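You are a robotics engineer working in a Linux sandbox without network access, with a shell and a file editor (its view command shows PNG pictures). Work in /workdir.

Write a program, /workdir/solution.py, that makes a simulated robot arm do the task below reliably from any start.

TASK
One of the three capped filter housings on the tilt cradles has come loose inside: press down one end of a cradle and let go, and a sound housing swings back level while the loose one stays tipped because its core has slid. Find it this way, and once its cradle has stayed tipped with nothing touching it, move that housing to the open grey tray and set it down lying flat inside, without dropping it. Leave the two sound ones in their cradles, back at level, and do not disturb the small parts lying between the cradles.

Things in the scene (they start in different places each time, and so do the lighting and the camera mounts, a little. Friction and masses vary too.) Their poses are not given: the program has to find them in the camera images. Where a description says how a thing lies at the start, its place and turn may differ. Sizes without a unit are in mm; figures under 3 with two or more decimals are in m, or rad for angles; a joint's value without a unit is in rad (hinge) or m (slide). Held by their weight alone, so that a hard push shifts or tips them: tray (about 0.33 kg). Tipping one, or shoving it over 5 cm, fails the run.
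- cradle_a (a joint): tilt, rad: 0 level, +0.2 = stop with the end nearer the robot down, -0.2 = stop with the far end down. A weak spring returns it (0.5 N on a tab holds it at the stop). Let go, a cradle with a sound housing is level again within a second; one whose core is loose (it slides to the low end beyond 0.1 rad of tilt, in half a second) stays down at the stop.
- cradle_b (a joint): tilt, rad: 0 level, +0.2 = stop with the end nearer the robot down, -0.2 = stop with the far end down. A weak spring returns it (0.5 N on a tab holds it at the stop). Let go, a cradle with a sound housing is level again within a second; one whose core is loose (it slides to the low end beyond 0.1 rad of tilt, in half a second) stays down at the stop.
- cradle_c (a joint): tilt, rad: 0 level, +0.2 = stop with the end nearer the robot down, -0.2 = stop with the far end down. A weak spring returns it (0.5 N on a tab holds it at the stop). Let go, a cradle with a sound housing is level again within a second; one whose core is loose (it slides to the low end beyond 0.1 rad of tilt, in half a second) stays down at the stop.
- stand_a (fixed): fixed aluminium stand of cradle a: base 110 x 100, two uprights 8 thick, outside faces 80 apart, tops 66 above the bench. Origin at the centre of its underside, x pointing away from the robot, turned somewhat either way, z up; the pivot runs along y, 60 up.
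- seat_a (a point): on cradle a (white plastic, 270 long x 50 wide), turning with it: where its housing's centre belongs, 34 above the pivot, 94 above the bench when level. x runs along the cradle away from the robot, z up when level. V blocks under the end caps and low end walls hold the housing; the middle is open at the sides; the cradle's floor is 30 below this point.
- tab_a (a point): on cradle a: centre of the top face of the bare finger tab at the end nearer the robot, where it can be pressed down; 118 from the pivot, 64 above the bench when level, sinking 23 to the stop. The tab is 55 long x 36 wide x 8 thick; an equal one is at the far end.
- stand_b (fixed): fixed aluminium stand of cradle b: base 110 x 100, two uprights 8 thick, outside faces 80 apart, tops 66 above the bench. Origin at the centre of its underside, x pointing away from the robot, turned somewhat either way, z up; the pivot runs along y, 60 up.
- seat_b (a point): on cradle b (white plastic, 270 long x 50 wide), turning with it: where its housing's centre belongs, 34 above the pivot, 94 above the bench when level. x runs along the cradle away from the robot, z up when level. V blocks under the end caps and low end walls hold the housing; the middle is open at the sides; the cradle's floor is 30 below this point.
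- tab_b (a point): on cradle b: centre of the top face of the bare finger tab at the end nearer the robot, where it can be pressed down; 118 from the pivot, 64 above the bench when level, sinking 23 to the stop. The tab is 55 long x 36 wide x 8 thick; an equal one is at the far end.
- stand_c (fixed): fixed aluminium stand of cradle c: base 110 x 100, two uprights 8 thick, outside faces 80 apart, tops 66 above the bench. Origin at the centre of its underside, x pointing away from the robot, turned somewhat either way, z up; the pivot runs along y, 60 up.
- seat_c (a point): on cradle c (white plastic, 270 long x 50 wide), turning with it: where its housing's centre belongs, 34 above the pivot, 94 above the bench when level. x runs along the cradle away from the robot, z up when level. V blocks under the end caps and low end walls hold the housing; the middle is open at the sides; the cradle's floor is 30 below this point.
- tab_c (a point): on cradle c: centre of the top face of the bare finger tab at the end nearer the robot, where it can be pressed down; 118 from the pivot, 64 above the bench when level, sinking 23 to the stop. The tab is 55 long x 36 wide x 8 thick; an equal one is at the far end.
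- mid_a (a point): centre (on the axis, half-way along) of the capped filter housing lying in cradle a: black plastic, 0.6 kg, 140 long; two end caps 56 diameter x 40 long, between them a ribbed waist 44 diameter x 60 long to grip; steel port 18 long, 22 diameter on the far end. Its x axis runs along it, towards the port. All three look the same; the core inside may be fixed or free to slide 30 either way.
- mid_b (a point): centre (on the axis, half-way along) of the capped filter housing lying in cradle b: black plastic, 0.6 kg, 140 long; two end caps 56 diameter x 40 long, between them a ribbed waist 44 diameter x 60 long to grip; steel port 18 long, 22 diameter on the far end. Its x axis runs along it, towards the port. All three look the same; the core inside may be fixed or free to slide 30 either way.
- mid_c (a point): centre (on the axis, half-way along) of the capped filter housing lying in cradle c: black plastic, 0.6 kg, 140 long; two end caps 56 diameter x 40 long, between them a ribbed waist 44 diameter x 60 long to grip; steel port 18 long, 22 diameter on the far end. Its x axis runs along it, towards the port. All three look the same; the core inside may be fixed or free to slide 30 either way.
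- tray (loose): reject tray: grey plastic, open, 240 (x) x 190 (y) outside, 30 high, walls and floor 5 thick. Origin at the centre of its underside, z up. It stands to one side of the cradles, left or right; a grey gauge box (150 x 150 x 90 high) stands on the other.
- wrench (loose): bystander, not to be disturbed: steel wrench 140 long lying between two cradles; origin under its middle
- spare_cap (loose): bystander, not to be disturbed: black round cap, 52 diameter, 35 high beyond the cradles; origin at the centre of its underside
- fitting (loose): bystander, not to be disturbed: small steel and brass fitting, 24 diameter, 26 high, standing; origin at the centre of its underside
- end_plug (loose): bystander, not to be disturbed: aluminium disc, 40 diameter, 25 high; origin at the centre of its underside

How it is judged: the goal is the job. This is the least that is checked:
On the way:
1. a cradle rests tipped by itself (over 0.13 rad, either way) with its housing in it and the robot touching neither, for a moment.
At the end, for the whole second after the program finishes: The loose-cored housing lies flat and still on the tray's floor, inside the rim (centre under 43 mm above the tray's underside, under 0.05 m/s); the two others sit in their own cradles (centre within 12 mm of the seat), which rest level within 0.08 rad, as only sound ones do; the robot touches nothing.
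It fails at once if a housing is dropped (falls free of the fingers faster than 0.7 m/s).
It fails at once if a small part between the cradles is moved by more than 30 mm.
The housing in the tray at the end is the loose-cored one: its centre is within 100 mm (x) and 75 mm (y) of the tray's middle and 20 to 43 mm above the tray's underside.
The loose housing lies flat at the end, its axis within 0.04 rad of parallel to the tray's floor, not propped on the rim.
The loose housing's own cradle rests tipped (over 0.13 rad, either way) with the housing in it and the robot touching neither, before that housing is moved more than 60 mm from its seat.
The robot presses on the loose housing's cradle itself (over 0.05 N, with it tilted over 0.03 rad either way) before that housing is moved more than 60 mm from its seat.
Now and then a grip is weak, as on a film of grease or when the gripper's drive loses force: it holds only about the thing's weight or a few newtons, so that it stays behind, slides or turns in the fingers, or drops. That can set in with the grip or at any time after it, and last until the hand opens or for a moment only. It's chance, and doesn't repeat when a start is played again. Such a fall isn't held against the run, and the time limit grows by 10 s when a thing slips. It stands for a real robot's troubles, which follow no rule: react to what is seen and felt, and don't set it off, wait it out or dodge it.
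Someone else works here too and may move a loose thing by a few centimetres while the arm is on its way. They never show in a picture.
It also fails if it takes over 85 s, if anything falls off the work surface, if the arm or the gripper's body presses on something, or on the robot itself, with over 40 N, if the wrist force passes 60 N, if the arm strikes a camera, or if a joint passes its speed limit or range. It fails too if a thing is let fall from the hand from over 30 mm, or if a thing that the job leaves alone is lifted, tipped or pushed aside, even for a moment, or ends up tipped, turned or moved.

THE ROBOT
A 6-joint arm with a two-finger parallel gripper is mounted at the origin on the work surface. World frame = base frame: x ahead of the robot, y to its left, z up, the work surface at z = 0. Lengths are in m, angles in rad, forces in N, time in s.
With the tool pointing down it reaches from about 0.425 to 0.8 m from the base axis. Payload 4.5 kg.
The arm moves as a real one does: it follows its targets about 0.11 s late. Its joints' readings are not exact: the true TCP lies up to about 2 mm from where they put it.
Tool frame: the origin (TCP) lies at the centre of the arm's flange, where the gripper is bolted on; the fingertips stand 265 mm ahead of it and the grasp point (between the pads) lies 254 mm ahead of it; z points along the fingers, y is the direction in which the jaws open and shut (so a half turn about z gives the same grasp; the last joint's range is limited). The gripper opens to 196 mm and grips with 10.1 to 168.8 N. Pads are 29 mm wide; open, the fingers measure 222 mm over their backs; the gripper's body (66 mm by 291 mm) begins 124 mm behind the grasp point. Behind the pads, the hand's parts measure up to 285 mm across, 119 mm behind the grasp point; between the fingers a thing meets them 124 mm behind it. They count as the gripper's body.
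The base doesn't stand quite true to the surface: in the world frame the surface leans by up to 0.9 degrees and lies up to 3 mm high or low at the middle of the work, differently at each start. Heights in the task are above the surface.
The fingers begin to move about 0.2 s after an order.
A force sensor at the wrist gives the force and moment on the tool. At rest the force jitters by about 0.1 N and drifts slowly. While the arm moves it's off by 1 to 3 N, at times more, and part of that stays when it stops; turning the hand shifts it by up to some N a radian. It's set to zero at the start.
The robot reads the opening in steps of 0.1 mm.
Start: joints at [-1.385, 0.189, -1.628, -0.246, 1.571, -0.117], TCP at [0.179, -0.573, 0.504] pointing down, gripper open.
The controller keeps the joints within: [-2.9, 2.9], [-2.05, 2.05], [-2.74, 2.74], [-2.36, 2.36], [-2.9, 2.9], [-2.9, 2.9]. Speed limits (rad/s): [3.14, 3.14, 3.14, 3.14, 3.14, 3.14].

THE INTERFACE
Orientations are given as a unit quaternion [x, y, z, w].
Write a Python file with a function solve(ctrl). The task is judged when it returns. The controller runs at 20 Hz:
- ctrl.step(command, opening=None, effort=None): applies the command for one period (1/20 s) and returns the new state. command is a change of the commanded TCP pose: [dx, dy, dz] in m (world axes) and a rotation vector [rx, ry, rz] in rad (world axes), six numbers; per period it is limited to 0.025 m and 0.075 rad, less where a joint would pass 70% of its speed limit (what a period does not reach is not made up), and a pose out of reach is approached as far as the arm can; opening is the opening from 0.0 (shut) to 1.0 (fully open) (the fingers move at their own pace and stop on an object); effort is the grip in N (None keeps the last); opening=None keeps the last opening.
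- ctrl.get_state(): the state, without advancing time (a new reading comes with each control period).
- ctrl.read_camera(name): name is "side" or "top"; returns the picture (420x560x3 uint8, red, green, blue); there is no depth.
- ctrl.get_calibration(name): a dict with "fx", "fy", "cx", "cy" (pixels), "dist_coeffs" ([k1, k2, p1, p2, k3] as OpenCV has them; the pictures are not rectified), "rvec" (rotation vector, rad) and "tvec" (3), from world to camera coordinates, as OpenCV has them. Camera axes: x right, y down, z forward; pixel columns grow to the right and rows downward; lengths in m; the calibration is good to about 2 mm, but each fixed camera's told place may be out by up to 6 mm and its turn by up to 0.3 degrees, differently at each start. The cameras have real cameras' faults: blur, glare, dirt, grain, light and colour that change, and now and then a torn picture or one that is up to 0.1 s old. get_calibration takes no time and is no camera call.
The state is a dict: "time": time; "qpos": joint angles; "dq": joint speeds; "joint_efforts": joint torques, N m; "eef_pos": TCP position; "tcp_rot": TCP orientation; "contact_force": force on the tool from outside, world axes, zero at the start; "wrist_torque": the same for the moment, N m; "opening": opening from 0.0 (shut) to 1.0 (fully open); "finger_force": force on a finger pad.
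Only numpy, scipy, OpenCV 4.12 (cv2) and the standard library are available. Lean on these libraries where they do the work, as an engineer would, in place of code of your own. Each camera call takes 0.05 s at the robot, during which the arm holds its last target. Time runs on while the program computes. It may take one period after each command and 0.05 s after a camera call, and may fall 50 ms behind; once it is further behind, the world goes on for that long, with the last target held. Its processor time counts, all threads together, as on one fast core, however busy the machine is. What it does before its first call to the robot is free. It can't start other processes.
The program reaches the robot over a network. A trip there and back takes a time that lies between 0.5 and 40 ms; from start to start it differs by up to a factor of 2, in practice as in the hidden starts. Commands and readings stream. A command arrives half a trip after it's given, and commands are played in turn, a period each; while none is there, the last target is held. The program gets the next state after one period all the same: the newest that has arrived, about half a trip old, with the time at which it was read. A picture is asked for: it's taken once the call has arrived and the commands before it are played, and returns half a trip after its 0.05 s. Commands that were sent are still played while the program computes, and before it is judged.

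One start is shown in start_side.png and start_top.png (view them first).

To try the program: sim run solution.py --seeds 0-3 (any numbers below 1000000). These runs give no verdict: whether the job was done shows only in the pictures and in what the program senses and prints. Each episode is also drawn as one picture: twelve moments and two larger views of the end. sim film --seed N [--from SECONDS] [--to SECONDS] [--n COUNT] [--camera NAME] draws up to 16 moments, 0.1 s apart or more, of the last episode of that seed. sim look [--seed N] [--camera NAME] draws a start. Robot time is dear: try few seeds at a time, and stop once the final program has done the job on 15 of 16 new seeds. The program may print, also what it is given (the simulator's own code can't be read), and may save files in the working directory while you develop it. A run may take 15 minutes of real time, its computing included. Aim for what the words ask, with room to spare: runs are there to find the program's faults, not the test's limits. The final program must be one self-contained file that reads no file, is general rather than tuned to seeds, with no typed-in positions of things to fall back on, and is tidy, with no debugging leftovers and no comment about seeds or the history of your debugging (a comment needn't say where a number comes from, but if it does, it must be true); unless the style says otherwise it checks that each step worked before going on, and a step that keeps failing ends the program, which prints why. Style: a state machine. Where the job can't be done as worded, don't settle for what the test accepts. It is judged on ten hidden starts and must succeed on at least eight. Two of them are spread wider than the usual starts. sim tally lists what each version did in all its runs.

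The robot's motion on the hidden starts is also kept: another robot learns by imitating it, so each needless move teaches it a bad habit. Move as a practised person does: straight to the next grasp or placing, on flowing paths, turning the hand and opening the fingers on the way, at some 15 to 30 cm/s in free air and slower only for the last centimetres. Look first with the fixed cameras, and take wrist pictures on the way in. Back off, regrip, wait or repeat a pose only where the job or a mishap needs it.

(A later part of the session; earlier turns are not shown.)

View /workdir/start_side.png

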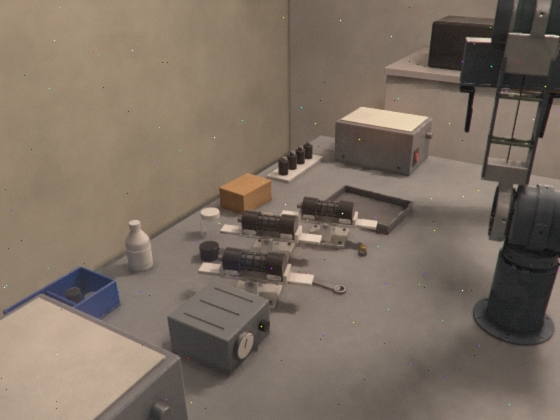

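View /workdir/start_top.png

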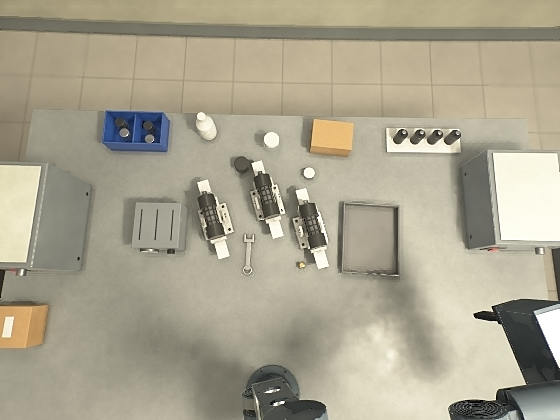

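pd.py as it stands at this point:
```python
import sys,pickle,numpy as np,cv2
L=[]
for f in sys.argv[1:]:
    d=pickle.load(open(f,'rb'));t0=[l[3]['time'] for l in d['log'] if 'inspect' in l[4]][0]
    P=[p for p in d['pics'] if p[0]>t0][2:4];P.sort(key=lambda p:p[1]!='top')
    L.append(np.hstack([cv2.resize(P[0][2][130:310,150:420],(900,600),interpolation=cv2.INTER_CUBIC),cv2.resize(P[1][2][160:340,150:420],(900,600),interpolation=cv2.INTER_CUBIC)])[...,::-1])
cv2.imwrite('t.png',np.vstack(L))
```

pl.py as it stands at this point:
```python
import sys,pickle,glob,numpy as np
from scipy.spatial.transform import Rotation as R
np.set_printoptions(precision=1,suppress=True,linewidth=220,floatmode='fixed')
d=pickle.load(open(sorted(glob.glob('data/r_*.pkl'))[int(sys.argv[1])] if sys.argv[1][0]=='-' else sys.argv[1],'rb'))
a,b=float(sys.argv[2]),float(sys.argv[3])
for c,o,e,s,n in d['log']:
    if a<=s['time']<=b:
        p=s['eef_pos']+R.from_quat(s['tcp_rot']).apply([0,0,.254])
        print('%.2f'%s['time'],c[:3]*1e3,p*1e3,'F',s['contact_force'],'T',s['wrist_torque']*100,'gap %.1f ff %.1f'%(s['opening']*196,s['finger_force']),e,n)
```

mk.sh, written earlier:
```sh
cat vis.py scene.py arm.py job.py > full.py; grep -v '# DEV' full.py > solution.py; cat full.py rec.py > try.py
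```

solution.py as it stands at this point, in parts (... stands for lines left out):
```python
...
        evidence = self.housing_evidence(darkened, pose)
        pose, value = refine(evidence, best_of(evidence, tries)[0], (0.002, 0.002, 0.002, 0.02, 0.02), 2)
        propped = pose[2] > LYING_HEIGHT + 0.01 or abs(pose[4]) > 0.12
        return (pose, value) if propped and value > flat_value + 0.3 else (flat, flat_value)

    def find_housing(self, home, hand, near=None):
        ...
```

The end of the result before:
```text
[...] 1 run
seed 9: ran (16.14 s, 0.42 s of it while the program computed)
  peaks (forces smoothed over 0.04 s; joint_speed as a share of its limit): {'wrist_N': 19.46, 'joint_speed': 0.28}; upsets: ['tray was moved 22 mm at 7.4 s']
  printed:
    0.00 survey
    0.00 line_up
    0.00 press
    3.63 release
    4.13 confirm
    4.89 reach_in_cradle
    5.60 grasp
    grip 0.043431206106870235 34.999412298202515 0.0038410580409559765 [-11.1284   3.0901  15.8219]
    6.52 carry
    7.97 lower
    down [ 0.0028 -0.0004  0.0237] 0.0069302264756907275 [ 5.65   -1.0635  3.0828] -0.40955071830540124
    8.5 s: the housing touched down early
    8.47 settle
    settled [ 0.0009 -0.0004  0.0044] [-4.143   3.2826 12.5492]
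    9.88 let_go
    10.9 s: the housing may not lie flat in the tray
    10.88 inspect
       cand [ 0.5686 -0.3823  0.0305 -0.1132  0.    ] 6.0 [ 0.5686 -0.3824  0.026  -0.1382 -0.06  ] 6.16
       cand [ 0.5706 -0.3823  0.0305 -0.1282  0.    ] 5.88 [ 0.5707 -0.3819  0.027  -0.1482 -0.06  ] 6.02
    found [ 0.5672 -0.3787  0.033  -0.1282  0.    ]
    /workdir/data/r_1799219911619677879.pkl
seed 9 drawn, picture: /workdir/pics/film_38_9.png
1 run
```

```bash
cd /workdir; python3 pd.py data/r_1799219843788492027.pkl; python3 - <<'E'
import cv2,numpy as np
a=cv2.imread('t.png');L=[cv2.resize(cv2.imread(f'pics/film_{s}.png')[675:],(1800,675)) for s in ('37_12','38_9')]
cv2.imwrite('t.png',np.vstack([a]+L))
E
python3 pl.py data/r_1799219843788492027.pkl 6.1 6.9 | cut -c1-170
```

View /workdir/t.png

```text
6.12 [0.0 0.0 0.0] [ 577.1 -239.6   86.5] F [-0.3 -2.6  0.3] T [-61.5  35.9 -29.5] gap 43.7 ff 12.0 12.0 run/grasp
6.17 [0.0 0.0 0.0] [ 576.9 -239.5   86.6] F [ 1.4 -3.6 -0.5] T [-93.0   5.4 -36.4] gap 43.4 ff 34.3 35.0 run/grasp/hold
6.22 [0.0 0.0 0.0] [ 576.8 -239.5   86.6] F [ 1.4 -4.3 -0.9] T [-104.5    6.9  -34.7] gap 43.4 ff 35.0 35.0 run/grasp/hold
6.28 [ 0.1 -0.0  1.3] [ 576.8 -239.4   86.7] F [ 0.8 -3.6 -2.1] T [-83.9  29.3 -28.4] gap 43.4 ff 35.0 35.0 run/carry/travel
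6.33 [ 0.2 -0.0  2.2] [ 576.7 -239.2   87.0] F [ 1.1 -2.7 -3.3] T [-70.0  29.8 -17.2] gap 43.4 ff 35.0 35.0 run/carry/travel
6.38 [ 0.4 -0.0  4.2] [ 576.3 -238.8   87.8] F [-0.3 -2.7 -4.8] T [-71.0  60.7 -10.3] gap 43.4 ff 35.0 35.0 run/carry/travel
6.42 [ 0.5 -0.0  4.9] [ 576.1 -238.5   89.8] F [-0.9 -1.7 -5.5] T [-56.5  75.4  -5.6] gap 43.4 ff 35.0 35.0 run/carry/travel
6.47 [ 0.5 -0.0  4.9] [ 576.5 -238.3   93.6] F [-0.9 -1.9 -5.7] T [-51.4  75.9  -5.1] gap 43.4 ff 35.0 35.0 run/carry/travel
6.53 [ 0.6 -0.0  5.6] [ 577.3 -238.3   98.5] F [-1.1 -1.9 -5.2] T [-42.1  70.5  -3.9] gap 43.4 ff 35.0 35.0 run/carry/travel
6.58 [ 0.8 -0.0  7.3] [ 578.1 -238.3  103.8] F [-0.3 -1.9 -5.0] T [-37.4  68.6  -2.3] gap 43.4 ff 35.0 35.0 run/carry/travel
6.62 [ 1.0 -0.0  9.0] [ 579.1 -239.3  110.8] F [-5.8 -7.1  9.3] T [-182.1   94.0  -51.8] gap 41.1 ff 35.1 35.0 run/carry/travel
6.67 [ 0.6 -0.0  5.4] [ 581.1 -239.7  119.7] F [-4.4 -1.6 15.2] T [-37.6  69.0 -13.6] gap 31.7 ff 14.0 12.0 run/carry/brake
6.72 [ 0.3 -0.0  2.7] [ 582.9 -239.6  128.0] F [1.1 0.4 4.7] T [-1.5 29.0 -3.0] gap 12.4 ff 0.0 12.0 run/carry/brake
6.78 [-0.0  0.0  0.0] [ 582.7 -239.0  132.0] F [-0.5  0.2  2.0] T [ 6.2 53.8 -1.0] gap 4.3 ff 0.0 12.0 run/carry/brake
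6.83 [-1.1 -0.3  0.7] [ 582.6 -238.6  134.1] F [0.0 0.1 1.4] T [ 6.6 47.2 -2.0] gap 1.5 ff 0.0 12.0 run/recheck_cradle/travel
6.88 [-1.8 -0.5  1.2] [ 582.1 -238.3  134.9] F [-0.6  0.8 -0.8] T [14.2 60.0  0.9] gap 6.3 ff 0.0 12.0 run/recheck_cradle/travel
```

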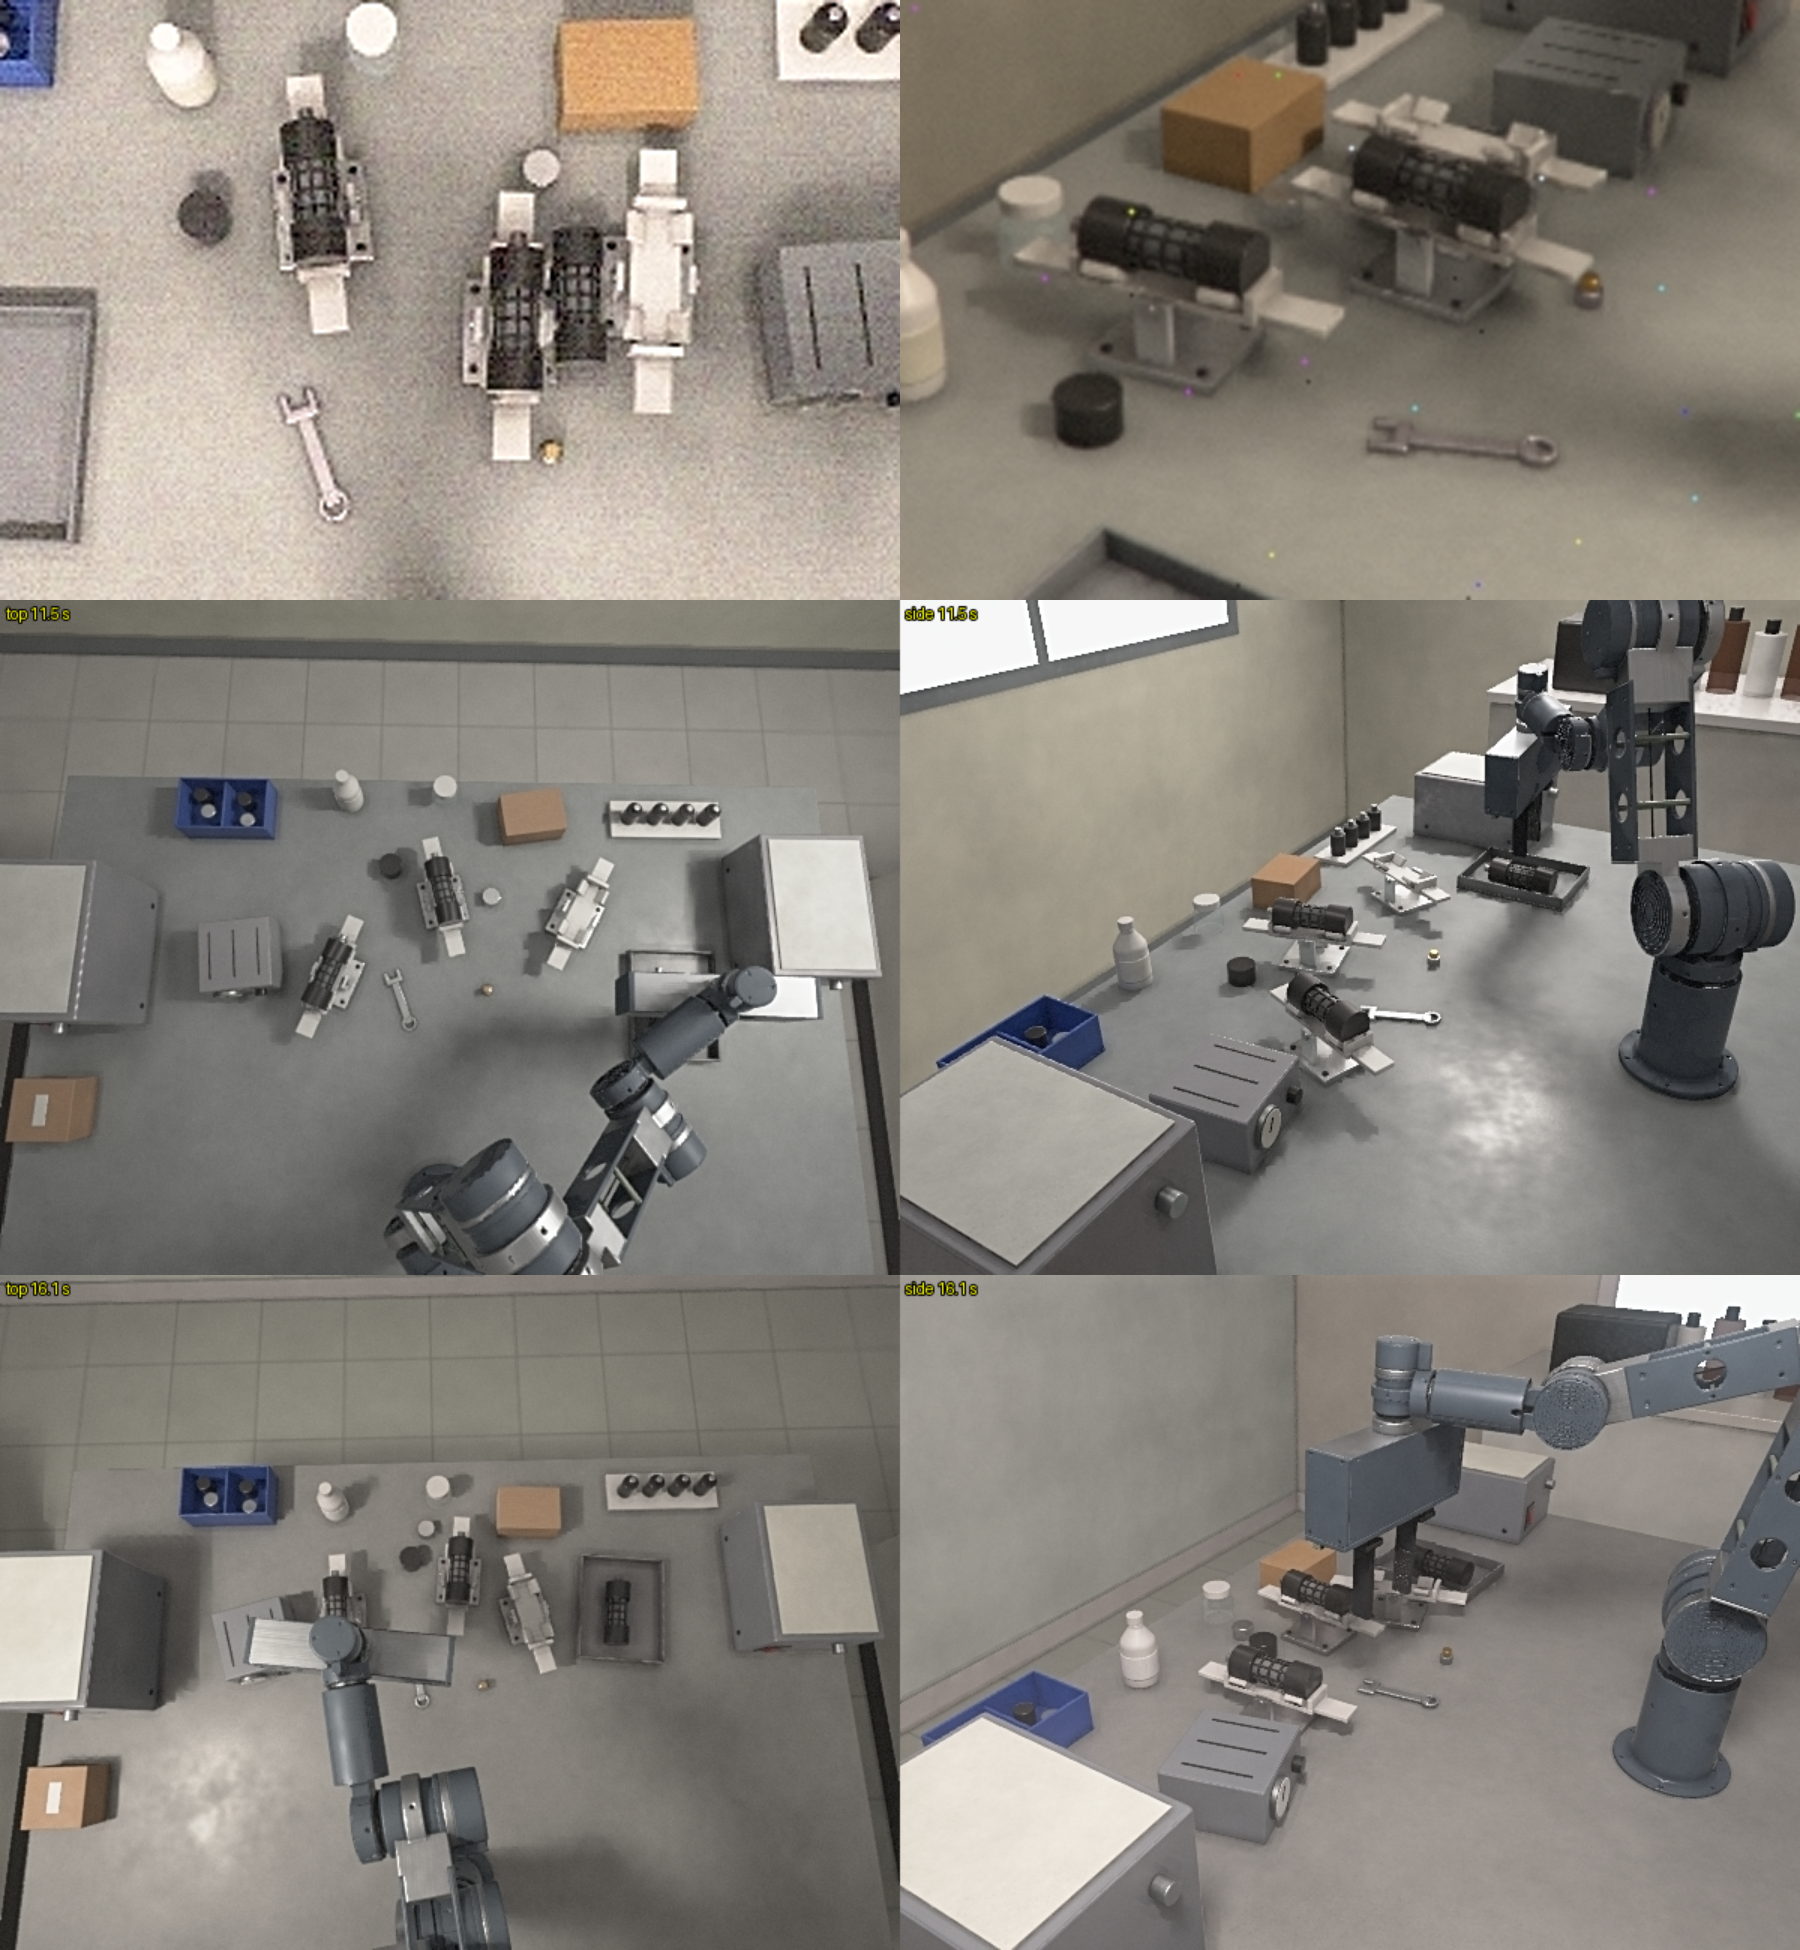

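```bash
cd /workdir; sed -i 's/value > flat_value + 0.3/value > flat_value + 0.6/' scene.py; sh mk.sh; awk 'length>112{print FILENAME":"FNR}' solution.py; python3 -m pyflakes solution.py 2>&1 | head; sed -n '/^# ---.* scene/,$p' solution.py | head -420
```

```bash
cd /workdir; grep -v '# DEV' job.py
```

```text
solution.py:554
solution.py:793
solution.py:1035
solution.py:1158
# ------------------------------------------------------------------- scene

LYING_HEIGHT = CAP_RADIUS + TRAY_WALL / 2   # of a housing's axis, on the bench or in the tray
CLEAR_HOUSING = 3.4         # evidence above which a housing counts as seen


@dataclass(eq=False)
class Cradle:
    pose: np.ndarray        # of the pivot when level, as the top camera places it
    side_pose: np.ndarray   # the same, as the side camera places it
    look: Outline           # its appearance from the side when level


class Scene:
    """What the cameras have found. Poses are kept as the top camera places them."""

    def __init__(self, ctrl):
        self.top, self.side = Camera(ctrl, "top", 0.4), Camera(ctrl, "side", 0.6)
        self.cradles = []
        self.side_shift = np.zeros(5)   # how the side camera's places differ from the top's
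        self.touches = []               # points of the bench, worked out from touched tabs
        self.tray = None
        self.tray_looks = []
        self.tray_side_shift = np.zeros(5)

    def shoot(self, count=1):
        self.top.shoot(count)
        self.side.shoot(count)

    def bench(self, place):
        """Height of the bench at a place: a plane through the touches, expected near level."""
        if not self.touches:
            return 0.0
        touches = np.array(self.touches)
        middle = touches.mean(axis=0)
        spread = touches - middle
        lean = np.linalg.solve(spread[:, :2].T @ spread[:, :2] + 0.2 ** 2 * np.eye(2),
                               spread[:, :2].T @ spread[:, 2])
        return middle[2] + lean @ (place[:2] - middle[:2])

    def bench_doubt(self, place):
        """How far the bench may lie from that height."""
        if not self.touches:
            return 0.008
        return 0.004 + 0.014 * min(distance(place, touch) for touch in self.touches)

    def survey(self):
        self.shoot(3)
        self.top.first, self.side.first = copy.copy(self.top), copy.copy(self.side)
        self.find_cradles()
        self.find_tray()

    def for_robot(self, pose):
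        """The best estimate of a pose in the robot's frame, from both cameras' rays."""
        bench = self.bench(pose)
        total, weight = np.zeros(2), np.zeros((2, 2))
        for camera, seen in ((self.top, pose), (self.side, pose + self.side_shift)):
            ray = camera.centre - seen[:3]
            slope = ray[:2] / ray[2]
            doubt = (0.8 + ray @ ray / 2) * (np.eye(2) + 1.3 * np.outer(slope, slope))
            trust = np.linalg.inv(doubt)
            total += trust @ (seen[:2] + bench * slope)
            weight += trust
        return np.r_[np.linalg.solve(weight, total), pose[2] + bench, pose[3:]]

    def find_cradles(self):
        fits = []
        for guess in housing_guesses(self.top, PIVOT_HEIGHT + SEAT[2], span(0.9, 19), 7):
            guess[2] = PIVOT_HEIGHT
            outline = cradle_outline(self.top, guess)
            fits.append(refine(outline.strength, guess, (0.004, 0.004, 0, 0.04, 0)))
        poses = []
        for pose, strength in sorted(fits, key=lambda fit: -fit[1]):
            if strength > 3.5 and all(distance(pose, other) > 0.08 for other in poses):
                poses.append(pose)
        if len(poses) < 3:
            raise Failure(f"only {len(poses)} of the three cradles can be seen")
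        poses = poses[:3]

        looks = [cradle_outline(self.side, pose, [p for p in poses if p is not pose]) for pose in poses]

        def together(shifts):
            return sum(look.strength(pose + shifts) for look, pose in zip(looks, poses))

        shift, _ = best_of(together, grid(span(0.028, 15), span(0.036, 15), 0, 0, 0))
        self.side_shift, _ = refine(together, shift, (0.002, 0.003, 0, 0, 0.015))
        self.cradles = []
        for look, pose in zip(looks, poses):
            side_pose, _ = refine(look.strength, pose + self.side_shift, (0.001, 0.002, 0, 0, 0.01), 3)
            look.learn(side_pose)
            self.cradles.append(Cradle(pose, side_pose, look))
        self.side_shift[4] = 0

    def tilt_of(self, cradle):
        """A cradle's tilt in the side picture, and how well the picture bears it out."""
        turns = grid(span(0.002, 3), span(0.003, 3), 0, 0, np.linspace(-0.1, 0.26, 37))
        pose, likeness = best_of(cradle.look.likeness, cradle.side_pose + turns)
        return pose[4] - cradle.side_pose[4], likeness

    def side_tray_outline(self, pose):
        outline = tray_outline(self.side, pose)
        world = outline.points @ axes(pose).T + pose[:3]
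        for cradle in self.cradles:
            for blocker in (seated(cradle.side_pose), cradle.side_pose):
                outline.weights[behind_housing(self.side.centre, world, blocker)] = 0
        return outline

    def find_tray(self):
        fits = []
        for guess in tray_guesses(self.top, 10):
            if all(distance(guess, cradle.pose) > 0.13 for cradle in self.cradles):
                above = tray_outline(self.top, guess)
                pose, strength = refine(above.strength, guess, (0.002, 0.002, 0, 0.015, 0), 3)
                beside = self.side_tray_outline(pose + self.side_shift)
                side_pose, side_strength = refine(
                    beside.strength, pose + self.side_shift, (0.002, 0.004, 0, 0, 0), 2)
                fits.append((strength + side_strength, pose, side_pose, above, beside))
        if not fits or max(fit[0] for fit in fits) < 2.2:
            raise Failure("the tray cannot be seen")
        _, self.tray, side_pose, above, beside = max(fits, key=lambda fit: fit[0])
        above.learn(self.tray)
        beside.learn(side_pose)
        self.tray_looks = above, beside
        self.tray_side_shift = side_pose - self.tray

    def track_tray(self, with_top):
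        """Take new pictures and follow the tray if it was moved; returns by how much."""
        above, beside = self.tray_looks
        self.side.shoot()
        if with_top:
            self.top.shoot()

        def likeness(poses):
            value = beside.likeness(poses + self.tray_side_shift)
            return (value + above.likeness(poses)) / 2 if with_top else value

        _, stayed = refine(likeness, self.tray, (0.001, 0.001, 0, 0, 0), 1)
        pose, found = self.tray, stayed
        for yaws in (0, span(0.24, 7)):
            if found < (0.6 if pose is self.tray else 0.4):
                pose, _ = best_of(likeness, self.tray + grid(span(0.065, 27), span(0.065, 27), 0, yaws, 0))
                pose, found = refine(likeness, pose, (0.002, 0.002, 0, 0.02, 0), 2)
        if found < max(0.25, stayed + 0.08):
            return 0.0
        moved, self.tray = distance(pose, self.tray), pose
        return moved

    def in_tray(self, housing):
        """Whether a housing at a pose in the robot's frame lies flat inside the tray."""
        tray = self.for_robot(self.tray)
        ends = np.array([to_local(tray, to_world(housing, x * EX))
                         for x in (-HALF_LENGTH, HALF_LENGTH + PORT_LENGTH)])
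        return (np.all(np.abs(ends[:, :2]) < TRAY_HALF - TRAY_WALL + 0.002)
                and ends[:, 2].mean() < TRAY_WALL + CAP_RADIUS + 0.02 and abs(housing[4]) < 0.1)

    def clearance(self, points, empty):
        """Distance of points in the robot's frame from the cradles and the tray's walls."""
        blocks = []
        for cradle in self.cradles:
            pose = self.for_robot(cradle.pose)
            top = 0.025 if cradle is empty else SEAT[2] + CAP_RADIUS
            blocks += [(pose, (-0.016, -0.045, -PIVOT_HEIGHT), (0.016, 0.045, 0.006)),
                       (pose, (-TAB_ROOT, -CAP_RADIUS, -TAB_TOP), (TAB_ROOT, CAP_RADIUS, top)),
                       (pose, (-TAB_END, -TAB_HALF_WIDTH, -TAB_TOP), (TAB_END, TAB_HALF_WIDTH, TAB_TOP))]
        tray, (x, y) = self.for_robot(self.tray), TRAY_HALF
        for low, high in (((-x, -y), (x, TRAY_WALL - y)), ((-x, y - TRAY_WALL), (x, y)),
                          ((-x, -y), (TRAY_WALL - x, y)), ((x - TRAY_WALL, -y), (x, y))):
            blocks.append((tray, (*low, 0), (*high, TRAY_HEIGHT)))
        nearest = np.inf
        for pose, low, high in blocks:
            local = (points - pose[:3]) @ axes(pose)
            beyond = np.maximum(low - local, local - high)
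            nearest = np.minimum(nearest, np.linalg.norm(np.maximum(beyond, 0), axis=-1)
                                 + np.minimum(beyond.max(axis=-1), 0))
        return nearest

    def housing_evidence(self, darkened, guess):
        """A score for poses near a guess: a new outline round a newly dark body."""
        body = grid(span(0.06, 7), span(0.014, 3), 0)
        views = [(housing_outline(camera, guess), dark, shift) for camera, dark, shift
                 in zip((self.top, self.side), darkened, (0, self.side_shift))]

        def evidence(poses):
            return sum(outline.novelty(poses + shift) + 2 * dark.sample(poses + shift, body).mean(axis=1)
                       for outline, dark, shift in views) / 2

        return evidence

    def fit_housing(self, darkened, guess):
        """The housing's pose near a guess, lying flat or propped up, and the evidence for it."""
        places = guess * [1, 1, 0, 0, 0] + grid(span(0.04, 15), span(0.04, 15), CAP_RADIUS, 0, 0)
        fits = []
        for turn in np.outer(guess[3] + span(0.6, 13), [0, 0, 0, 1, 0]):
            fits.append(best_of(self.housing_evidence(darkened, places.mean(axis=0) + turn), places + turn))
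        flat = max(fits, key=lambda fit: fit[1])[0]
        flat, flat_value = refine(self.housing_evidence(darkened, flat), flat, (0.002, 0.002, 0.001, 0.03, 0), 2)
        flat[2] = LYING_HEIGHT

        pose, _ = refine(housing_outline(self.top, guess).novelty, guess, (0.006, 0.006, 0, 0.06, 0), 3)
        tries = pose + grid(0, 0, np.arange(0.03, 0.16, 0.003) - pose[2], 0, span(0.6, 21) - pose[4])
        ray = self.top.centre - pose[:3]
        tries[:, :2] += np.outer(tries[:, 2] - pose[2], ray[:2] / ray[2])
        tries = tries[tries[:, 2] > CAP_RADIUS + 0.05 * np.abs(tries[:, 4])]
        evidence = self.housing_evidence(darkened, pose)
        pose, value = refine(evidence, best_of(evidence, tries)[0], (0.002, 0.002, 0.002, 0.02, 0.02), 2)
        propped = pose[2] > LYING_HEIGHT + 0.01 or abs(pose[4]) > 0.12
        return (pose, value) if propped and value > flat_value + 0.6 else (flat, flat_value)

    def find_housing(self, home, hand, near=None):
        """Take new pictures and find the housing that has left its home cradle."""
        self.shoot()
        darkened = self.top.darkening(), self.side.darkening()
        guesses = darkened_guesses(darkened[0], 6) if near is None else [near]
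        fits = []
        for guess in guesses:
            if abs(bearing(guess) - bearing(hand)) > 0.4:
                pose, evidence = self.fit_housing(darkened, guess)
                seats = [c for c in self.cradles if np.linalg.norm(pose[:3] - seated(c.pose)[:3]) < 0.04]
                if evidence > CLEAR_HOUSING and all(cradle is home for cradle in seats):
                    fits.append((evidence, pose))
        return max(fits, key=lambda fit: fit[0])[1] if fits else None


# --------------------------------------------------------------------- arm

PERIOD = 0.05
GRASP_REACH = 0.254         # from the flange to the grasp point
TIP_REACH = 0.011           # from the grasp point to the fingertips
BODY_HEIGHT = 0.124         # from the grasp point to the hand's body
BODY_HALF = np.array([0.033, 0.146])
FINGER_WIDTH, FINGER_THICKNESS = 0.029, 0.013
FULL_OPENING = 0.196
SPEED, ACCELERATION, TURN_RATE = 0.28, 0.7, 1.1
CREEP = 0.022               # speed when feeling for a contact
NEAREST, FARTHEST = 0.37, 0.84      # from the base axis, with the fingers down
SIDE_LIMIT = 0.642          # the work space's half width; equipment stands beyond it


def hand_rotation(yaw, tilt=0.0, roll=0.0):
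    """Fingers down, square to an axis of this yaw and tilt, with the jaws across it."""
    return Rotation.from_euler("ZYX", [yaw, -tilt, np.pi + roll])


def nearest_yaw(yaw, to):
    """The yaw, or the yaw a half turn round, whichever is nearer to another."""
    return to + (yaw - to + np.pi / 2) % np.pi - np.pi / 2


def nearest_on(start, end, point):
    """The point of a straight leg that passes nearest to a point, seen from above."""
    leg = end - start
    share = (point[:2] - start[:2]) @ leg[:2] / (leg[:2] @ leg[:2] + 1e-9)
    return start + np.clip(share, 0, 1) * leg


def round_the_base(start, end):
    """Corners of a leg, bowed outwards where it would fold the arm too tightly."""
    closest = nearest_on(start, end, np.zeros(2))
    radius = np.linalg.norm(closest[:2])
    if radius > 0.40 or min(distance(closest, start), distance(closest, end)) < 0.05:
        return [start, end]
    return [start, np.r_[closest[:2] * 0.43 / radius, closest[2]], end]


def rounded(corners, radius):
    """Closely spaced points along a polyline whose corners are rounded off."""
    corners = [p for i, p in enumerate(corners)
               if i == 0 or np.linalg.norm(p - corners[i - 1]) > 1e-4]
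    points = [corners[0]]
    t = np.linspace(0, 1, 25)[:, None]
    for i in range(1, len(corners) - 1):
        ends = []
        for j in (i - 1, i + 1):
            leg = corners[j] - corners[i]
            share = 0.9 if j in (0, len(corners) - 1) else 0.49
            ends.append(corners[i] + leg * min(share, radius / np.linalg.norm(leg)))
        points.extend((1 - t) ** 2 * ends[0] + 2 * t * (1 - t) * corners[i] + t ** 2 * ends[1])
    points = np.array(points + [corners[-1]])
    length = np.r_[0, np.cumsum(np.linalg.norm(np.diff(points, axis=0), axis=1))]
    even = np.linspace(0, length[-1], max(5, round(length[-1] / 0.002)))
    return np.column_stack([np.interp(even, length, column) for column in points.T])


class Arm:
    """Moves the grasp point along smooth paths and reads the hand's senses."""

    def __init__(self, ctrl):
        self.ctrl = ctrl
        self.state = ctrl.get_state()
        self.rotation = Rotation.from_quat(self.state["tcp_rot"])   # as commanded
        self.point = self.position                                  # as commanded
        self.velocity = np.zeros(3)
        self.opening = self.effort = None
        self.forces = deque([np.array(self.state["contact_force"])], maxlen=3)

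    @property
    def time(self):
        return self.state["time"]

    @property
    def position(self):
        return self.state["eef_pos"] + Rotation.from_quat(self.state["tcp_rot"]).apply(GRASP_REACH * EZ)

    @property
    def yaw(self):
        return bearing(self.rotation.apply(EX))

    @property
    def gap(self):
        return self.state["opening"] * FULL_OPENING

    @property
    def force(self):
        return self.forces[-1]

    @property
    def pad_force(self):
        return self.state["finger_force"]

    def steady_force(self):
        return np.median(self.forces, axis=0)

    def set_fingers(self, gap, effort=None):
        """Takes effect with the next step."""
        self.opening, self.effort = gap / FULL_OPENING, effort

    def open_to(self, gap):
        """Open the fingers, and wait until they are nearly there."""
        self.set_fingers(gap)
        for _ in range(30):
            if self.gap > gap - 0.008:
                return
            self.step()
        raise Failure("the fingers do not open")

    def step(self, point=None, rotation=None):
        point = self.point if point is None else point
        rotation = self.rotation if rotation is None else rotation
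        reach = GRASP_REACH * EZ
        move = point - rotation.apply(reach) - self.point + self.rotation.apply(reach)
        turn = (rotation * self.rotation.inv()).as_rotvec()
        self.state = self.ctrl.step(np.r_[move, turn], self.opening, self.effort)
        self.velocity = (point - self.point) / PERIOD
        self.point, self.rotation = point, rotation
        self.forces.append(np.array(self.state["contact_force"]))

    def hold(self, seconds):
        for _ in range(round(seconds / PERIOD)):
            self.step()

    def brake(self):
        velocity = self.velocity
        for share in (0.6, 0.3, 0.0):
            self.step(self.point + share * velocity * PERIOD)

    def travel(self, corners, rotation=None, turn_within=(0.0, 0.0), radius=0.07,
               slow_start=(0.0, SPEED), slow_end=(0.0, SPEED), end_speed=0.0, stop=None):
        """Flow through the corners; False if stop(distance left) ended the move early.

        The hand turns on the way, except in the first and last turn_within metres.
        slow_start and slow_end are (distance, speed).
        """
        points = rounded([self.point, *corners], radius)
        ds = max(np.linalg.norm(points[1] - points[0]), 1e-6)
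        done = np.arange(len(points)) * ds
        left = done[-1] - done

        start = self.rotation
        turn = np.zeros(3) if rotation is None else (rotation * start.inv()).as_rotvec()
        before, after = np.minimum(turn_within, 0.4 * done[-1])
        share = np.clip((done - before) / (done[-1] - before - after), 0, 1)
        turned = share ** 2 * (3 - 2 * share)

        bend = np.linalg.norm(np.gradient(np.gradient(points, ds, axis=0), ds, axis=0), axis=1)
        limit = np.minimum(SPEED, np.sqrt(1.5 * ACCELERATION / (bend + 1e-6)))
        limit = np.minimum(limit, TURN_RATE / (np.linalg.norm(turn) * np.gradient(turned, ds) + 1e-6))
        limit[done < slow_start[0]] = np.minimum(limit[done < slow_start[0]], slow_start[1])
        limit[left < slow_end[0]] = np.minimum(limit[left < slow_end[0]], slow_end[1])
        limit[0], limit[-1] = max(0, self.velocity @ (points[1] - points[0]) / ds), end_speed
        speed = np.sqrt(np.min(limit ** 2 + 2 * ACCELERATION * np.abs(done[:, None] - done), axis=1))
        times = np.r_[0, np.cumsum(2 * ds / (speed[1:] + speed[:-1]))]

        steps = max(1, int(np.ceil(times[-1] / PERIOD)))
        for reached in np.interp(np.linspace(0, times[-1], steps + 1)[1:], times, done):
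            self.step(np.array([np.interp(reached, done, column) for column in points.T]),
                      Rotation.from_rotvec(turn * np.interp(reached, done, turned)) * start)
            if stop and stop(done[-1] - reached):
                return False
        return True

    def feel_down(self, height, touched, speed=CREEP):
        """Creep down until touched(); False if the height is reached first."""
        while not touched():
            if self.position[2] < height or self.point[2] < height - 0.012:
                return False
            self.step(self.point - speed * PERIOD * EZ)
        return True

    def ease_off(self):
        """Take back the command's lead over the arm, so that it presses no harder."""
        self.step(np.r_[self.point[:2], max(self.point[2], self.position[2])])
        self.velocity = np.zeros(3)


# --------------------------------------------------------------------- job

PRESS_RADIUS = 0.118        # from the pivot to where the tab is pressed
PRESS_DEPTH = 0.0155        # tips the core over, yet keeps the fingers off the hard stop
PRESS_SPEED = 0.04
HOUSING_TOP = PIVOT_HEIGHT + SEAT[2] + CAP_RADIUS
CLEARANCE = 0.028
RELEASE_GAP = 0.060
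SOFT_GRIP, FIRM_GRIP = 12.0, 35.0
LIGHT_TOUCH, TOUCH_FORCE, SNAG_FORCE = 0.01, 5.0, 32.0
MAX_REPEATS = 3             # of one and the same mishap


@dataclass
class Grip:
    """How the hand takes a housing. The defaults suit one in its cradle."""
```

```text


# --------------------------------------------------------------------- job

PRESS_RADIUS = 0.118        # from the pivot to where the tab is pressed
PRESS_DEPTH = 0.0155        # tips the core over, yet keeps the fingers off the hard stop
PRESS_SPEED = 0.04
HOUSING_TOP = PIVOT_HEIGHT + SEAT[2] + CAP_RADIUS
CLEARANCE = 0.028
RELEASE_GAP = 0.060
SOFT_GRIP, FIRM_GRIP = 12.0, 35.0
LIGHT_TOUCH, TOUCH_FORCE, SNAG_FORCE = 0.01, 5.0, 32.0
MAX_REPEATS = 3             # of one and the same mishap


@dataclass
class Grip:
    """How the hand takes a housing. The defaults suit one in its cradle."""
    along: float = -0.003       # of the grasp point from the middle, here towards the slid core
    depth: float = 0.007        # of the grasp point beyond the axis
    roll: float = 0.0           # of the hand about the axis
    gap: float = 0.090          # of the fingers on the way in

    def place(self, housing):
        """Grasp point and hand rotation for a housing at a pose."""
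        rotation = hand_rotation(*housing[3:], self.roll)
        return housing[:3] + rotation.apply([self.along, 0, self.depth]), rotation

    def hand_points(self, housing):
        """Points on the fingers and on the underside of the hand's body."""
        point, rotation = self.place(housing)
        faces = self.gap / 2 + np.array([0, FINGER_THICKNESS])
        fingers = grid(span(FINGER_WIDTH / 2, 3), np.r_[-faces, faces], np.linspace(-BODY_HEIGHT, TIP_REACH, 20))
        body = grid(span(BODY_HALF[0], 3), span(BODY_HALF[1], 15), -BODY_HEIGHT)
        return point + rotation.apply(np.vstack([fingers, body]))


class Job:
    """The state machine: each state is a method that returns the next one, or None at the end.

    survey -> press -> release -> (press ...) -> confirm -> grasp -> carry -> lower -> let_go
    A mishap leads to inspect, which finds the housing again.
    """

    def __init__(self, ctrl):
        self.scene, self.arm = Scene(ctrl), Arm(ctrl)
        self.home = self.arm.point
        self.mishaps = Counter()
        self.untested = []
        self.cradle = None          # the one under test; in the end the loose housing's
        self.dwell = 0.4            # how long a tab is held down
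        self.pushed_back = False    # whether the held tab still pressed up on the fingers
        self.housing = None         # its pose in the robot's frame
        self.in_cradle = True
        self.grip = Grip()
        self.slide = np.zeros(3)    # that frees a stray housing before it is lifted
        self.picked = None          # where the hand was when the lift began
        self.blocked = []           # places where something unseen stopped a finger
        self.grip_gap = None
        self.empty_force = 0.0      # upward wrist force with nothing in the hand
        self.landed_flat = False

    def run(self):
        state = self.survey
        while state:
            state = state()

    def mishap(self, what, then):
        """Note what went wrong, and go on with the state that deals with it."""
        self.mishaps[what] += 1
        if self.mishaps[what] > MAX_REPEATS:
            raise Failure(f"{what}, {self.mishaps[what]} times")
        print(f"{self.arm.time:.1f} s: {what}")
        return then

    # Helpers

    def route(self, goal, height, lead=None):
        """Corners of a path up to a height, across, and to above the goal."""
        start = self.arm.point + (0.12 * self.arm.velocity if lead is None else lead)
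        start[2] = max(start[2], height)
        return round_the_base(start, np.r_[goal[:2], height])

    def over_housings(self, place):
        """Height of the grasp point at which the bare fingers clear every housing."""
        return self.scene.bench(place) + HOUSING_TOP + CLEARANCE + TIP_REACH

    def look_at_tilt(self, tries):
        """The tilt of the cradle under test; None if the pictures do not show it."""
        for _ in range(tries):
            self.scene.side.shoot()
            tilt, likeness = self.scene.tilt_of(self.cradle)
            if likeness > 0.35:
                return tilt
        return None

    def still_seated(self):
        """Whether the loose housing sits in its cradle as before; if so, notes its pose."""
        self.scene.side.shoot()
        tilt, likeness = self.scene.tilt_of(self.cradle)
        self.in_cradle = likeness > 0.6
        if self.in_cradle:
            self.housing, self.grip = self.seat_pose(min(tilt, STOP_TILT)), Grip()
        return self.in_cradle

    def seat_pose(self, tilt):
        return seated(self.scene.for_robot(self.cradle.pose) + [0, 0, 0, 0, tilt])

    def choose_grip(self):
        """The plainest grip on a stray housing that keeps the hand off what stands round it."""
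        floor = self.scene.bench(self.housing) + TRAY_WALL / 2

        def merit(grip):
            points = grip.hand_points(self.housing)
            room = min(self.scene.clearance(points, self.cradle).min(), 2 * (points[:, 2].min() - floor), 0.01)
            tried = sum(distance(grip.place(self.housing)[0], place) < 0.025 for place in self.blocked)
            return room - 0.008 * abs(grip.roll) - 0.07 * abs(grip.along) + 0.1 * grip.depth - 0.008 * tried

        spots = [(along, 2 * WAIST_RADIUS) for along in span(0.009, 3)]
        spots += [(along, 2 * CAP_RADIUS) for along in span(0.052, 2)]
        grips = [Grip(along, depth, roll, width + 0.018) for along, width in spots
                 for depth in (0.005, -0.003) for roll in span(0.45, 7)]
        grip = max(grips, key=merit)
        if self.scene.clearance(grip.hand_points(self.housing), self.cradle).min() < -0.003:
            raise Failure("the housing lies where the fingers cannot get round it")
        return grip

    def way_out(self):
        """The shortest level slide after which a stray housing can be lifted straight up."""
        spine = np.array([to_world(self.housing, x * EX) for x in span(HALF_LENGTH - 0.012, 7)])
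        hand = self.grip.hand_points(self.housing)[::3]

        def room(shifts):
            return min(self.scene.clearance(spine + shifts[:, None], self.cradle).min() - CAP_RADIUS,
                       self.scene.clearance(hand + shifts[:, None], self.cradle).min())

        def merit(slide):
            sliding = room(np.linspace(0, 1, 7)[:, None] * slide + 0.008 * EZ)
            rising = room(slide + np.linspace(0.015, 0.13, 8)[:, None] * EZ)
            return min(sliding + 0.008, 0.012) + min(rising, 0.012) - 0.1 * np.linalg.norm(slide)

        if merit(np.zeros(3)) > 0.022:
            return np.zeros(3)
        headings = self.housing[3] + np.arange(8) * np.pi / 4
        slides = [length * np.array([np.cos(heading), np.sin(heading), 0])
                  for length in (0.015, 0.035, 0.06, 0.09) for heading in headings]
        return max([np.zeros(3), *slides], key=merit)

    def tray_target(self):
        """Grasp point and hand rotation that lay the housing, port and all, along the tray's middle.

        Where the hand's body would leave the work space, the housing goes nearer the tray's
        inner wall, and if need be the hand leans inwards about the housing's axis.
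        """
        tray = self.scene.for_robot(self.scene.tray)
        tray[3] = nearest_yaw(tray[3], self.arm.yaw)
        sideways = axes(tray)[1, :2]
        excess = max(0, abs(tray[1]) + np.abs(sideways) @ BODY_HALF - SIDE_LIMIT)
        inwards = -np.sign(tray[1] * sideways[1])
        shift = min(excess, 0.032)
        lean = min((excess - shift) / BODY_HEIGHT, 0.13)
        centre = to_world(tray, np.array([-PORT_LENGTH / 2, inwards * shift, TRAY_WALL + CAP_RADIUS]))
        return replace(self.grip, roll=-inwards * lean).place(np.r_[centre, tray[3], 0])

    def lost_grip(self):
        return self.arm.gap < self.grip_gap - 0.002 or self.arm.pad_force < 0.2

    def support(self):
        """Upward force on the hand beyond that with nothing in it."""
        return self.arm.force[2] - self.empty_force

    # States

    def survey(self):
        """Find the cradles and the tray before moving."""
        try:
            self.scene.survey()
        except Failure as failure:
            self.arm.hold(0.5)
            return self.mishap(str(failure), self.survey)
        return self.line_up

    def line_up(self):
        """Order the cradles for testing, from the end of the row nearer the hand."""
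        self.untested = sorted(self.scene.cradles, key=lambda cradle: cradle.pose[1],
                               reverse=bool(self.arm.point[1] > 0))
        return self.press

    def pass_on(self):
        """The cradle came back, so its housing is sound."""
        self.untested.pop(0)
        if self.untested:
            return self.press
        self.dwell += 0.8
        return self.mishap("no cradle stayed tipped", self.line_up)

    def press(self):
        """Go to the next cradle's near tab with shut fingers and push it down."""
        arm, scene = self.arm, self.scene
        self.cradle = self.untested[0]
        pose = scene.for_robot(self.cradle.pose)
        tab = to_world(pose, np.array([-PRESS_RADIUS, 0, TAB_TOP + TIP_REACH]))
        doubt = scene.bench_doubt(tab)
        arm.set_fingers(0, SOFT_GRIP)
        arm.travel(self.route(tab, self.over_housings(tab)) + [tab + (doubt - 0.002) * EZ],
                   hand_rotation(pose[3]), turn_within=(0.02, 0.04), radius=0.06, end_speed=PRESS_SPEED)
        if not arm.feel_down(tab[2] - doubt - 0.005, lambda: arm.pad_force > LIGHT_TOUCH, PRESS_SPEED):
            arm.ease_off()
            return self.mishap("the tab was not felt", self.press)
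        contact = arm.position[2] + PRESS_SPEED * PERIOD / 2
        scene.touches.append(np.r_[tab[:2], contact - PIVOT_HEIGHT - TAB_TOP - TIP_REACH])

        def blocked(_=None):
            return arm.pad_force > TOUCH_FORCE

        bottom = min(contact - PRESS_DEPTH, arm.point[2] - 0.001)
        arm.travel([np.r_[tab[:2], bottom]], slow_start=(1, PRESS_SPEED), stop=blocked)
        for step in range(round(self.dwell / PERIOD)):
            if blocked():
                arm.ease_off()
            else:
                arm.step()
            self.pushed_back = arm.pad_force > LIGHT_TOUCH
            if step >= 3 and not self.pushed_back:
                break
        if contact - arm.position[2] < 0.75 * PRESS_DEPTH:
            scene.touches.pop()
            return self.mishap("the tab did not give way", self.press)
        return self.release

    def release(self):
        """Lift off the tab and see whether the cradle follows."""
        self.arm.travel([self.arm.point + 0.07 * EZ], end_speed=0.14)
        tilt = self.look_at_tilt(tries=1)
        if self.pushed_back and (tilt is None or tilt < 0.08):
            return self.pass_on
        return self.confirm

    def confirm(self):
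        """Move over the housing, opening the hand, and see that the cradle is still down."""
        arm = self.arm
        self.housing = self.seat_pose(STOP_TILT)
        point, rotation = self.grip.place(self.housing)
        up = -rotation.apply(EZ)
        over = point + 0.085 * up
        arm.set_fingers(self.grip.gap)
        arm.travel([np.r_[arm.point[:2], over[2]], over, over - 0.012 * up], rotation,
                   radius=0.05, end_speed=0.05)
        tilt = self.look_at_tilt(tries=3)
        if tilt is not None and tilt > 0.13:
            return self.reach_in_cradle
        if tilt is not None and self.pushed_back:
            return self.pass_on
        return self.mishap("touch and sight do not agree about the cradle", self.press)

    def reach_in_cradle(self):
        """Bring the open fingers down round the waist."""
        self.arm.travel([self.grip.place(self.housing)[0]], self.grip.place(self.housing)[1],
                        slow_end=(0.015, 0.1))
        return self.grasp

    def reach_for_stray(self):
        """Bring the fingers round a housing that lies elsewhere, feeling for the last stretch."""
        arm = self.arm
        self.grip = self.choose_grip()
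        self.slide = self.way_out()
        point, rotation = self.grip.place(self.housing)
        if not NEAREST < np.linalg.norm(point[:2]) < FARTHEST:
            raise Failure("the housing lies out of reach")
        up = -rotation.apply(EZ)
        tight = self.scene.clearance(self.grip.hand_points(self.housing), self.cradle).min() < 0.009
        wary = max(0.05, self.over_housings(point) - point[2] - 0.06 if tight else 0)
        over = point + up * max(wary + 0.02, self.over_housings(point) - point[2] + 0.01) / up[2]
        arm.set_fingers(self.grip.gap)
        arm.travel(self.route(over, over[2]) + [point + wary * up], rotation, turn_within=(0, 0.04), radius=0.03)
        arm.hold(0.15)
        base = arm.steady_force()[2]
        if not arm.travel([point], slow_start=(1, CREEP),
                          stop=lambda left: arm.force[2] - base > TOUCH_FORCE or arm.pad_force > 2):
            arm.step(arm.position + 0.002 * up)
            self.grip.depth -= (arm.point - point) @ up
            if self.grip.depth + TIP_REACH < 0.005:
                self.blocked.append(point)
                return self.mishap("the fingers were blocked on the way down", self.inspect)
        return self.grasp

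    def grasp(self):
        """Close softly, yielding sideways to centre on the housing, then grip firmly."""
        arm = self.arm
        across = arm.rotation.apply(EY)
        arm.set_fingers(0, SOFT_GRIP)
        arm.step()
        self.scene.track_tray(with_top=True)
        base, closed = None, 0
        for _ in range(30):
            before, push = arm.gap, 0 if base is None else (arm.force - base) @ across
            arm.step(arm.point + across * np.clip(0.00015 * push * (abs(push) > 1.5), -0.0015, 0.0015))
            base = arm.force if base is None else base
            closed += arm.gap < self.grip.gap - 0.008 and before - arm.gap < 0.001
            if closed >= (1 if abs(push) < 3 else 7):
                break
        self.empty_force = base[2]
        effort = FIRM_GRIP * (2 if abs(self.grip.along) > HALF_WAIST else 1)
        arm.set_fingers(0, effort)
        arm.hold(0.1)
        if not 2 * WAIST_RADIUS - 0.004 < arm.gap < 2 * CAP_RADIUS + 0.003:
            return self.mishap("the fingers did not close on the housing", self.inspect)
        if arm.pad_force < effort / 2:
            arm.open_to(self.grip.gap)
            return self.mishap("the grip is weak", self.grasp)
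        self.grip_gap = arm.gap
        return self.carry

    def carry(self):
        """Lift the housing and swing it over to the tray, levelling it on the way."""
        arm = self.arm
        picked = self.picked = arm.point
        rest, rotation = self.tray_target()
        in_the_way = any(distance(nearest_on(picked, rest, cradle.pose), cradle.pose) < 0.11
                         for cradle in self.scene.cradles if cradle is not self.cradle)
        obstacle = HOUSING_TOP if in_the_way or not self.in_cradle else HOUSING_TOP - 0.03
        height = max(self.scene.bench(picked) + obstacle + CLEARANCE + CAP_RADIUS, picked[2] + 0.05)
        if self.in_cradle:
            off_the_end_wall = 0.01 * axes(self.housing)[:, 0]
            corners, careful = self.route(rest, height, off_the_end_wall), (0.02, 0.1)
        else:
            slide, self.slide = self.slide, np.zeros(3)
            corners = [picked + 0.008 * EZ, picked + slide + 0.008 * EZ, picked + slide + 0.03 * EZ]
            corners += self.route(rest, height, slide)
            careful = (np.linalg.norm(slide) + 0.06, 0.05)

        def snagged():
            return np.linalg.norm(arm.force) > SNAG_FORCE

        if arm.travel(corners + [rest + 0.075 * EZ], rotation, radius=0.045, slow_start=careful,
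                      turn_within=(0.02 if self.in_cradle else careful[0] + 0.05, 0.0), end_speed=0.1,
                      stop=lambda left: self.lost_grip() or snagged()):
            return self.lower
        if not self.lost_grip():
            arm.step(arm.position)
            arm.velocity = np.zeros(3)
            return self.mishap("the housing caught on something", self.unsnag)
        arm.set_fingers(self.grip.gap, SOFT_GRIP)
        arm.brake()
        if self.in_cradle and distance(arm.point, picked) < 0.02:
            return self.mishap("the housing stayed behind", self.recheck_cradle)
        return self.mishap("the housing slipped out of the fingers", self.inspect)

    def unsnag(self):
        """Put a caught housing back where it lay or, if it is well on its way, go higher."""
        if np.linalg.norm(self.arm.point - self.picked) > 0.08:
            return self.carry
        self.arm.travel([self.picked + 0.002 * EZ], slow_start=(1, 0.04),
                        stop=lambda left: self.support() > 3 * TOUCH_FORCE)
        return self.inspect

    def recheck_cradle(self):
        """After a slip at the lift, take the housing again if it still sits in its seat."""
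        point, rotation = self.grip.place(self.housing)
        self.arm.travel([point - 0.06 * rotation.apply(EZ)], rotation)
        self.arm.hold(0.3)
        if not self.still_seated():
            return self.inspect
        return self.reach_in_cradle

    def lower(self):
        """Check where the tray is now, and lower the housing until the floor carries it."""
        arm = self.arm
        self.scene.track_tray(with_top=False)
        rest, rotation = self.tray_target()
        doubt = self.scene.bench_doubt(rest)

        if arm.travel([arm.point - 0.008 * EZ, rest + 0.04 * EZ, rest + doubt * EZ], rotation,
                      turn_within=(0, 0.03), radius=0.02, end_speed=CREEP,
                      stop=lambda left: self.support() > 2.5 or self.lost_grip()):
            arm.feel_down(rest[2] - doubt - 0.008, lambda: self.support() > 0.5 or self.lost_grip())
        landed = self.support() > 0.5
        arm.ease_off()
        if self.lost_grip():
            return self.mishap("the housing slipped out over the tray", self.inspect)
        early = arm.position[2] - rest[2] > doubt + 0.003
        self.landed_flat = landed and not early
        return self.mishap("the housing touched down early", self.settle) if early else self.let_go

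    def settle(self):
        """Loosen the grip and go on down, so that a housing hanging askew turns flat."""
        arm = self.arm
        rest, _ = self.tray_target()
        arm.set_fingers(0, SOFT_GRIP)
        arm.hold(0.1)
        arm.feel_down(rest[2] - 0.005, lambda: self.support() > 2 * TOUCH_FORCE or self.lost_grip())
        arm.ease_off()
        return self.let_go

    def let_go(self):
        """Open, lift clear, and check that the housing was left inside the tray."""
        arm, scene = self.arm, self.scene
        self.housing = np.r_[arm.position - arm.rotation.apply([self.grip.along, 0, self.grip.depth]), arm.yaw, 0]
        self.in_cradle = False
        arm.open_to(max(RELEASE_GAP, arm.gap + 0.014))
        arm.travel([arm.point + 0.085 * EZ])
        scene.track_tray(with_top=False)
        if self.landed_flat and scene.in_tray(self.housing):
            return None
        return self.mishap("the housing may not lie flat in the tray", self.inspect)

    def inspect(self):
        """Swing the arm out of the top camera's view, and find where the housing lies."""
        arm, scene = self.arm, self.scene
        last_yaw = arm.yaw
        arm.open_to(self.grip.gap)
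        away = bearing(arm.point) + (0.9 if bearing(arm.point) < -0.4 else -0.9)
        aside = np.array([0.46 * np.cos(away), 0.46 * np.sin(away), 0.22])
        if self.mishaps["the loose housing cannot be seen"]:
            aside = self.home
        rise = max(0, self.over_housings(arm.point) - arm.point[2])
        back_out = -rise * arm.rotation.apply(EZ)
        arm.travel([arm.point + back_out] + self.route(aside, aside[2], back_out),
                   hand_rotation(last_yaw), turn_within=(rise, 0))
        seen = self.still_housing()
        if seen is None and self.still_seated():
            return self.reach_for_stray
        if seen is None:
            return self.mishap("the loose housing cannot be seen", self.inspect)
        scene.track_tray(with_top=True)
        yaw = nearest_yaw(seen[3], np.clip(last_yaw, -0.8, 0.8))
        self.housing = np.r_[scene.for_robot(seen)[:3], yaw, seen[4] * np.cos(yaw - seen[3])]
        self.in_cradle = False
        return None if scene.in_tray(self.housing) else self.reach_for_stray

    def still_housing(self):
        """The loose housing's pose, once two looks agree that it has stopped rolling."""
        seen = None
        for _ in range(6):
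            before, seen = seen, self.scene.find_housing(self.cradle, self.arm.point, near=seen)
            if seen is None and before is None:
                break
            if seen is not None and before is not None and distance(seen, before) < 0.005:
                return seen
            self.arm.hold(0.15)
        return None


def solve(ctrl):
    try:
        Job(ctrl).run()
    except Failure as failure:
        print(f"Stopped: {failure}")
```

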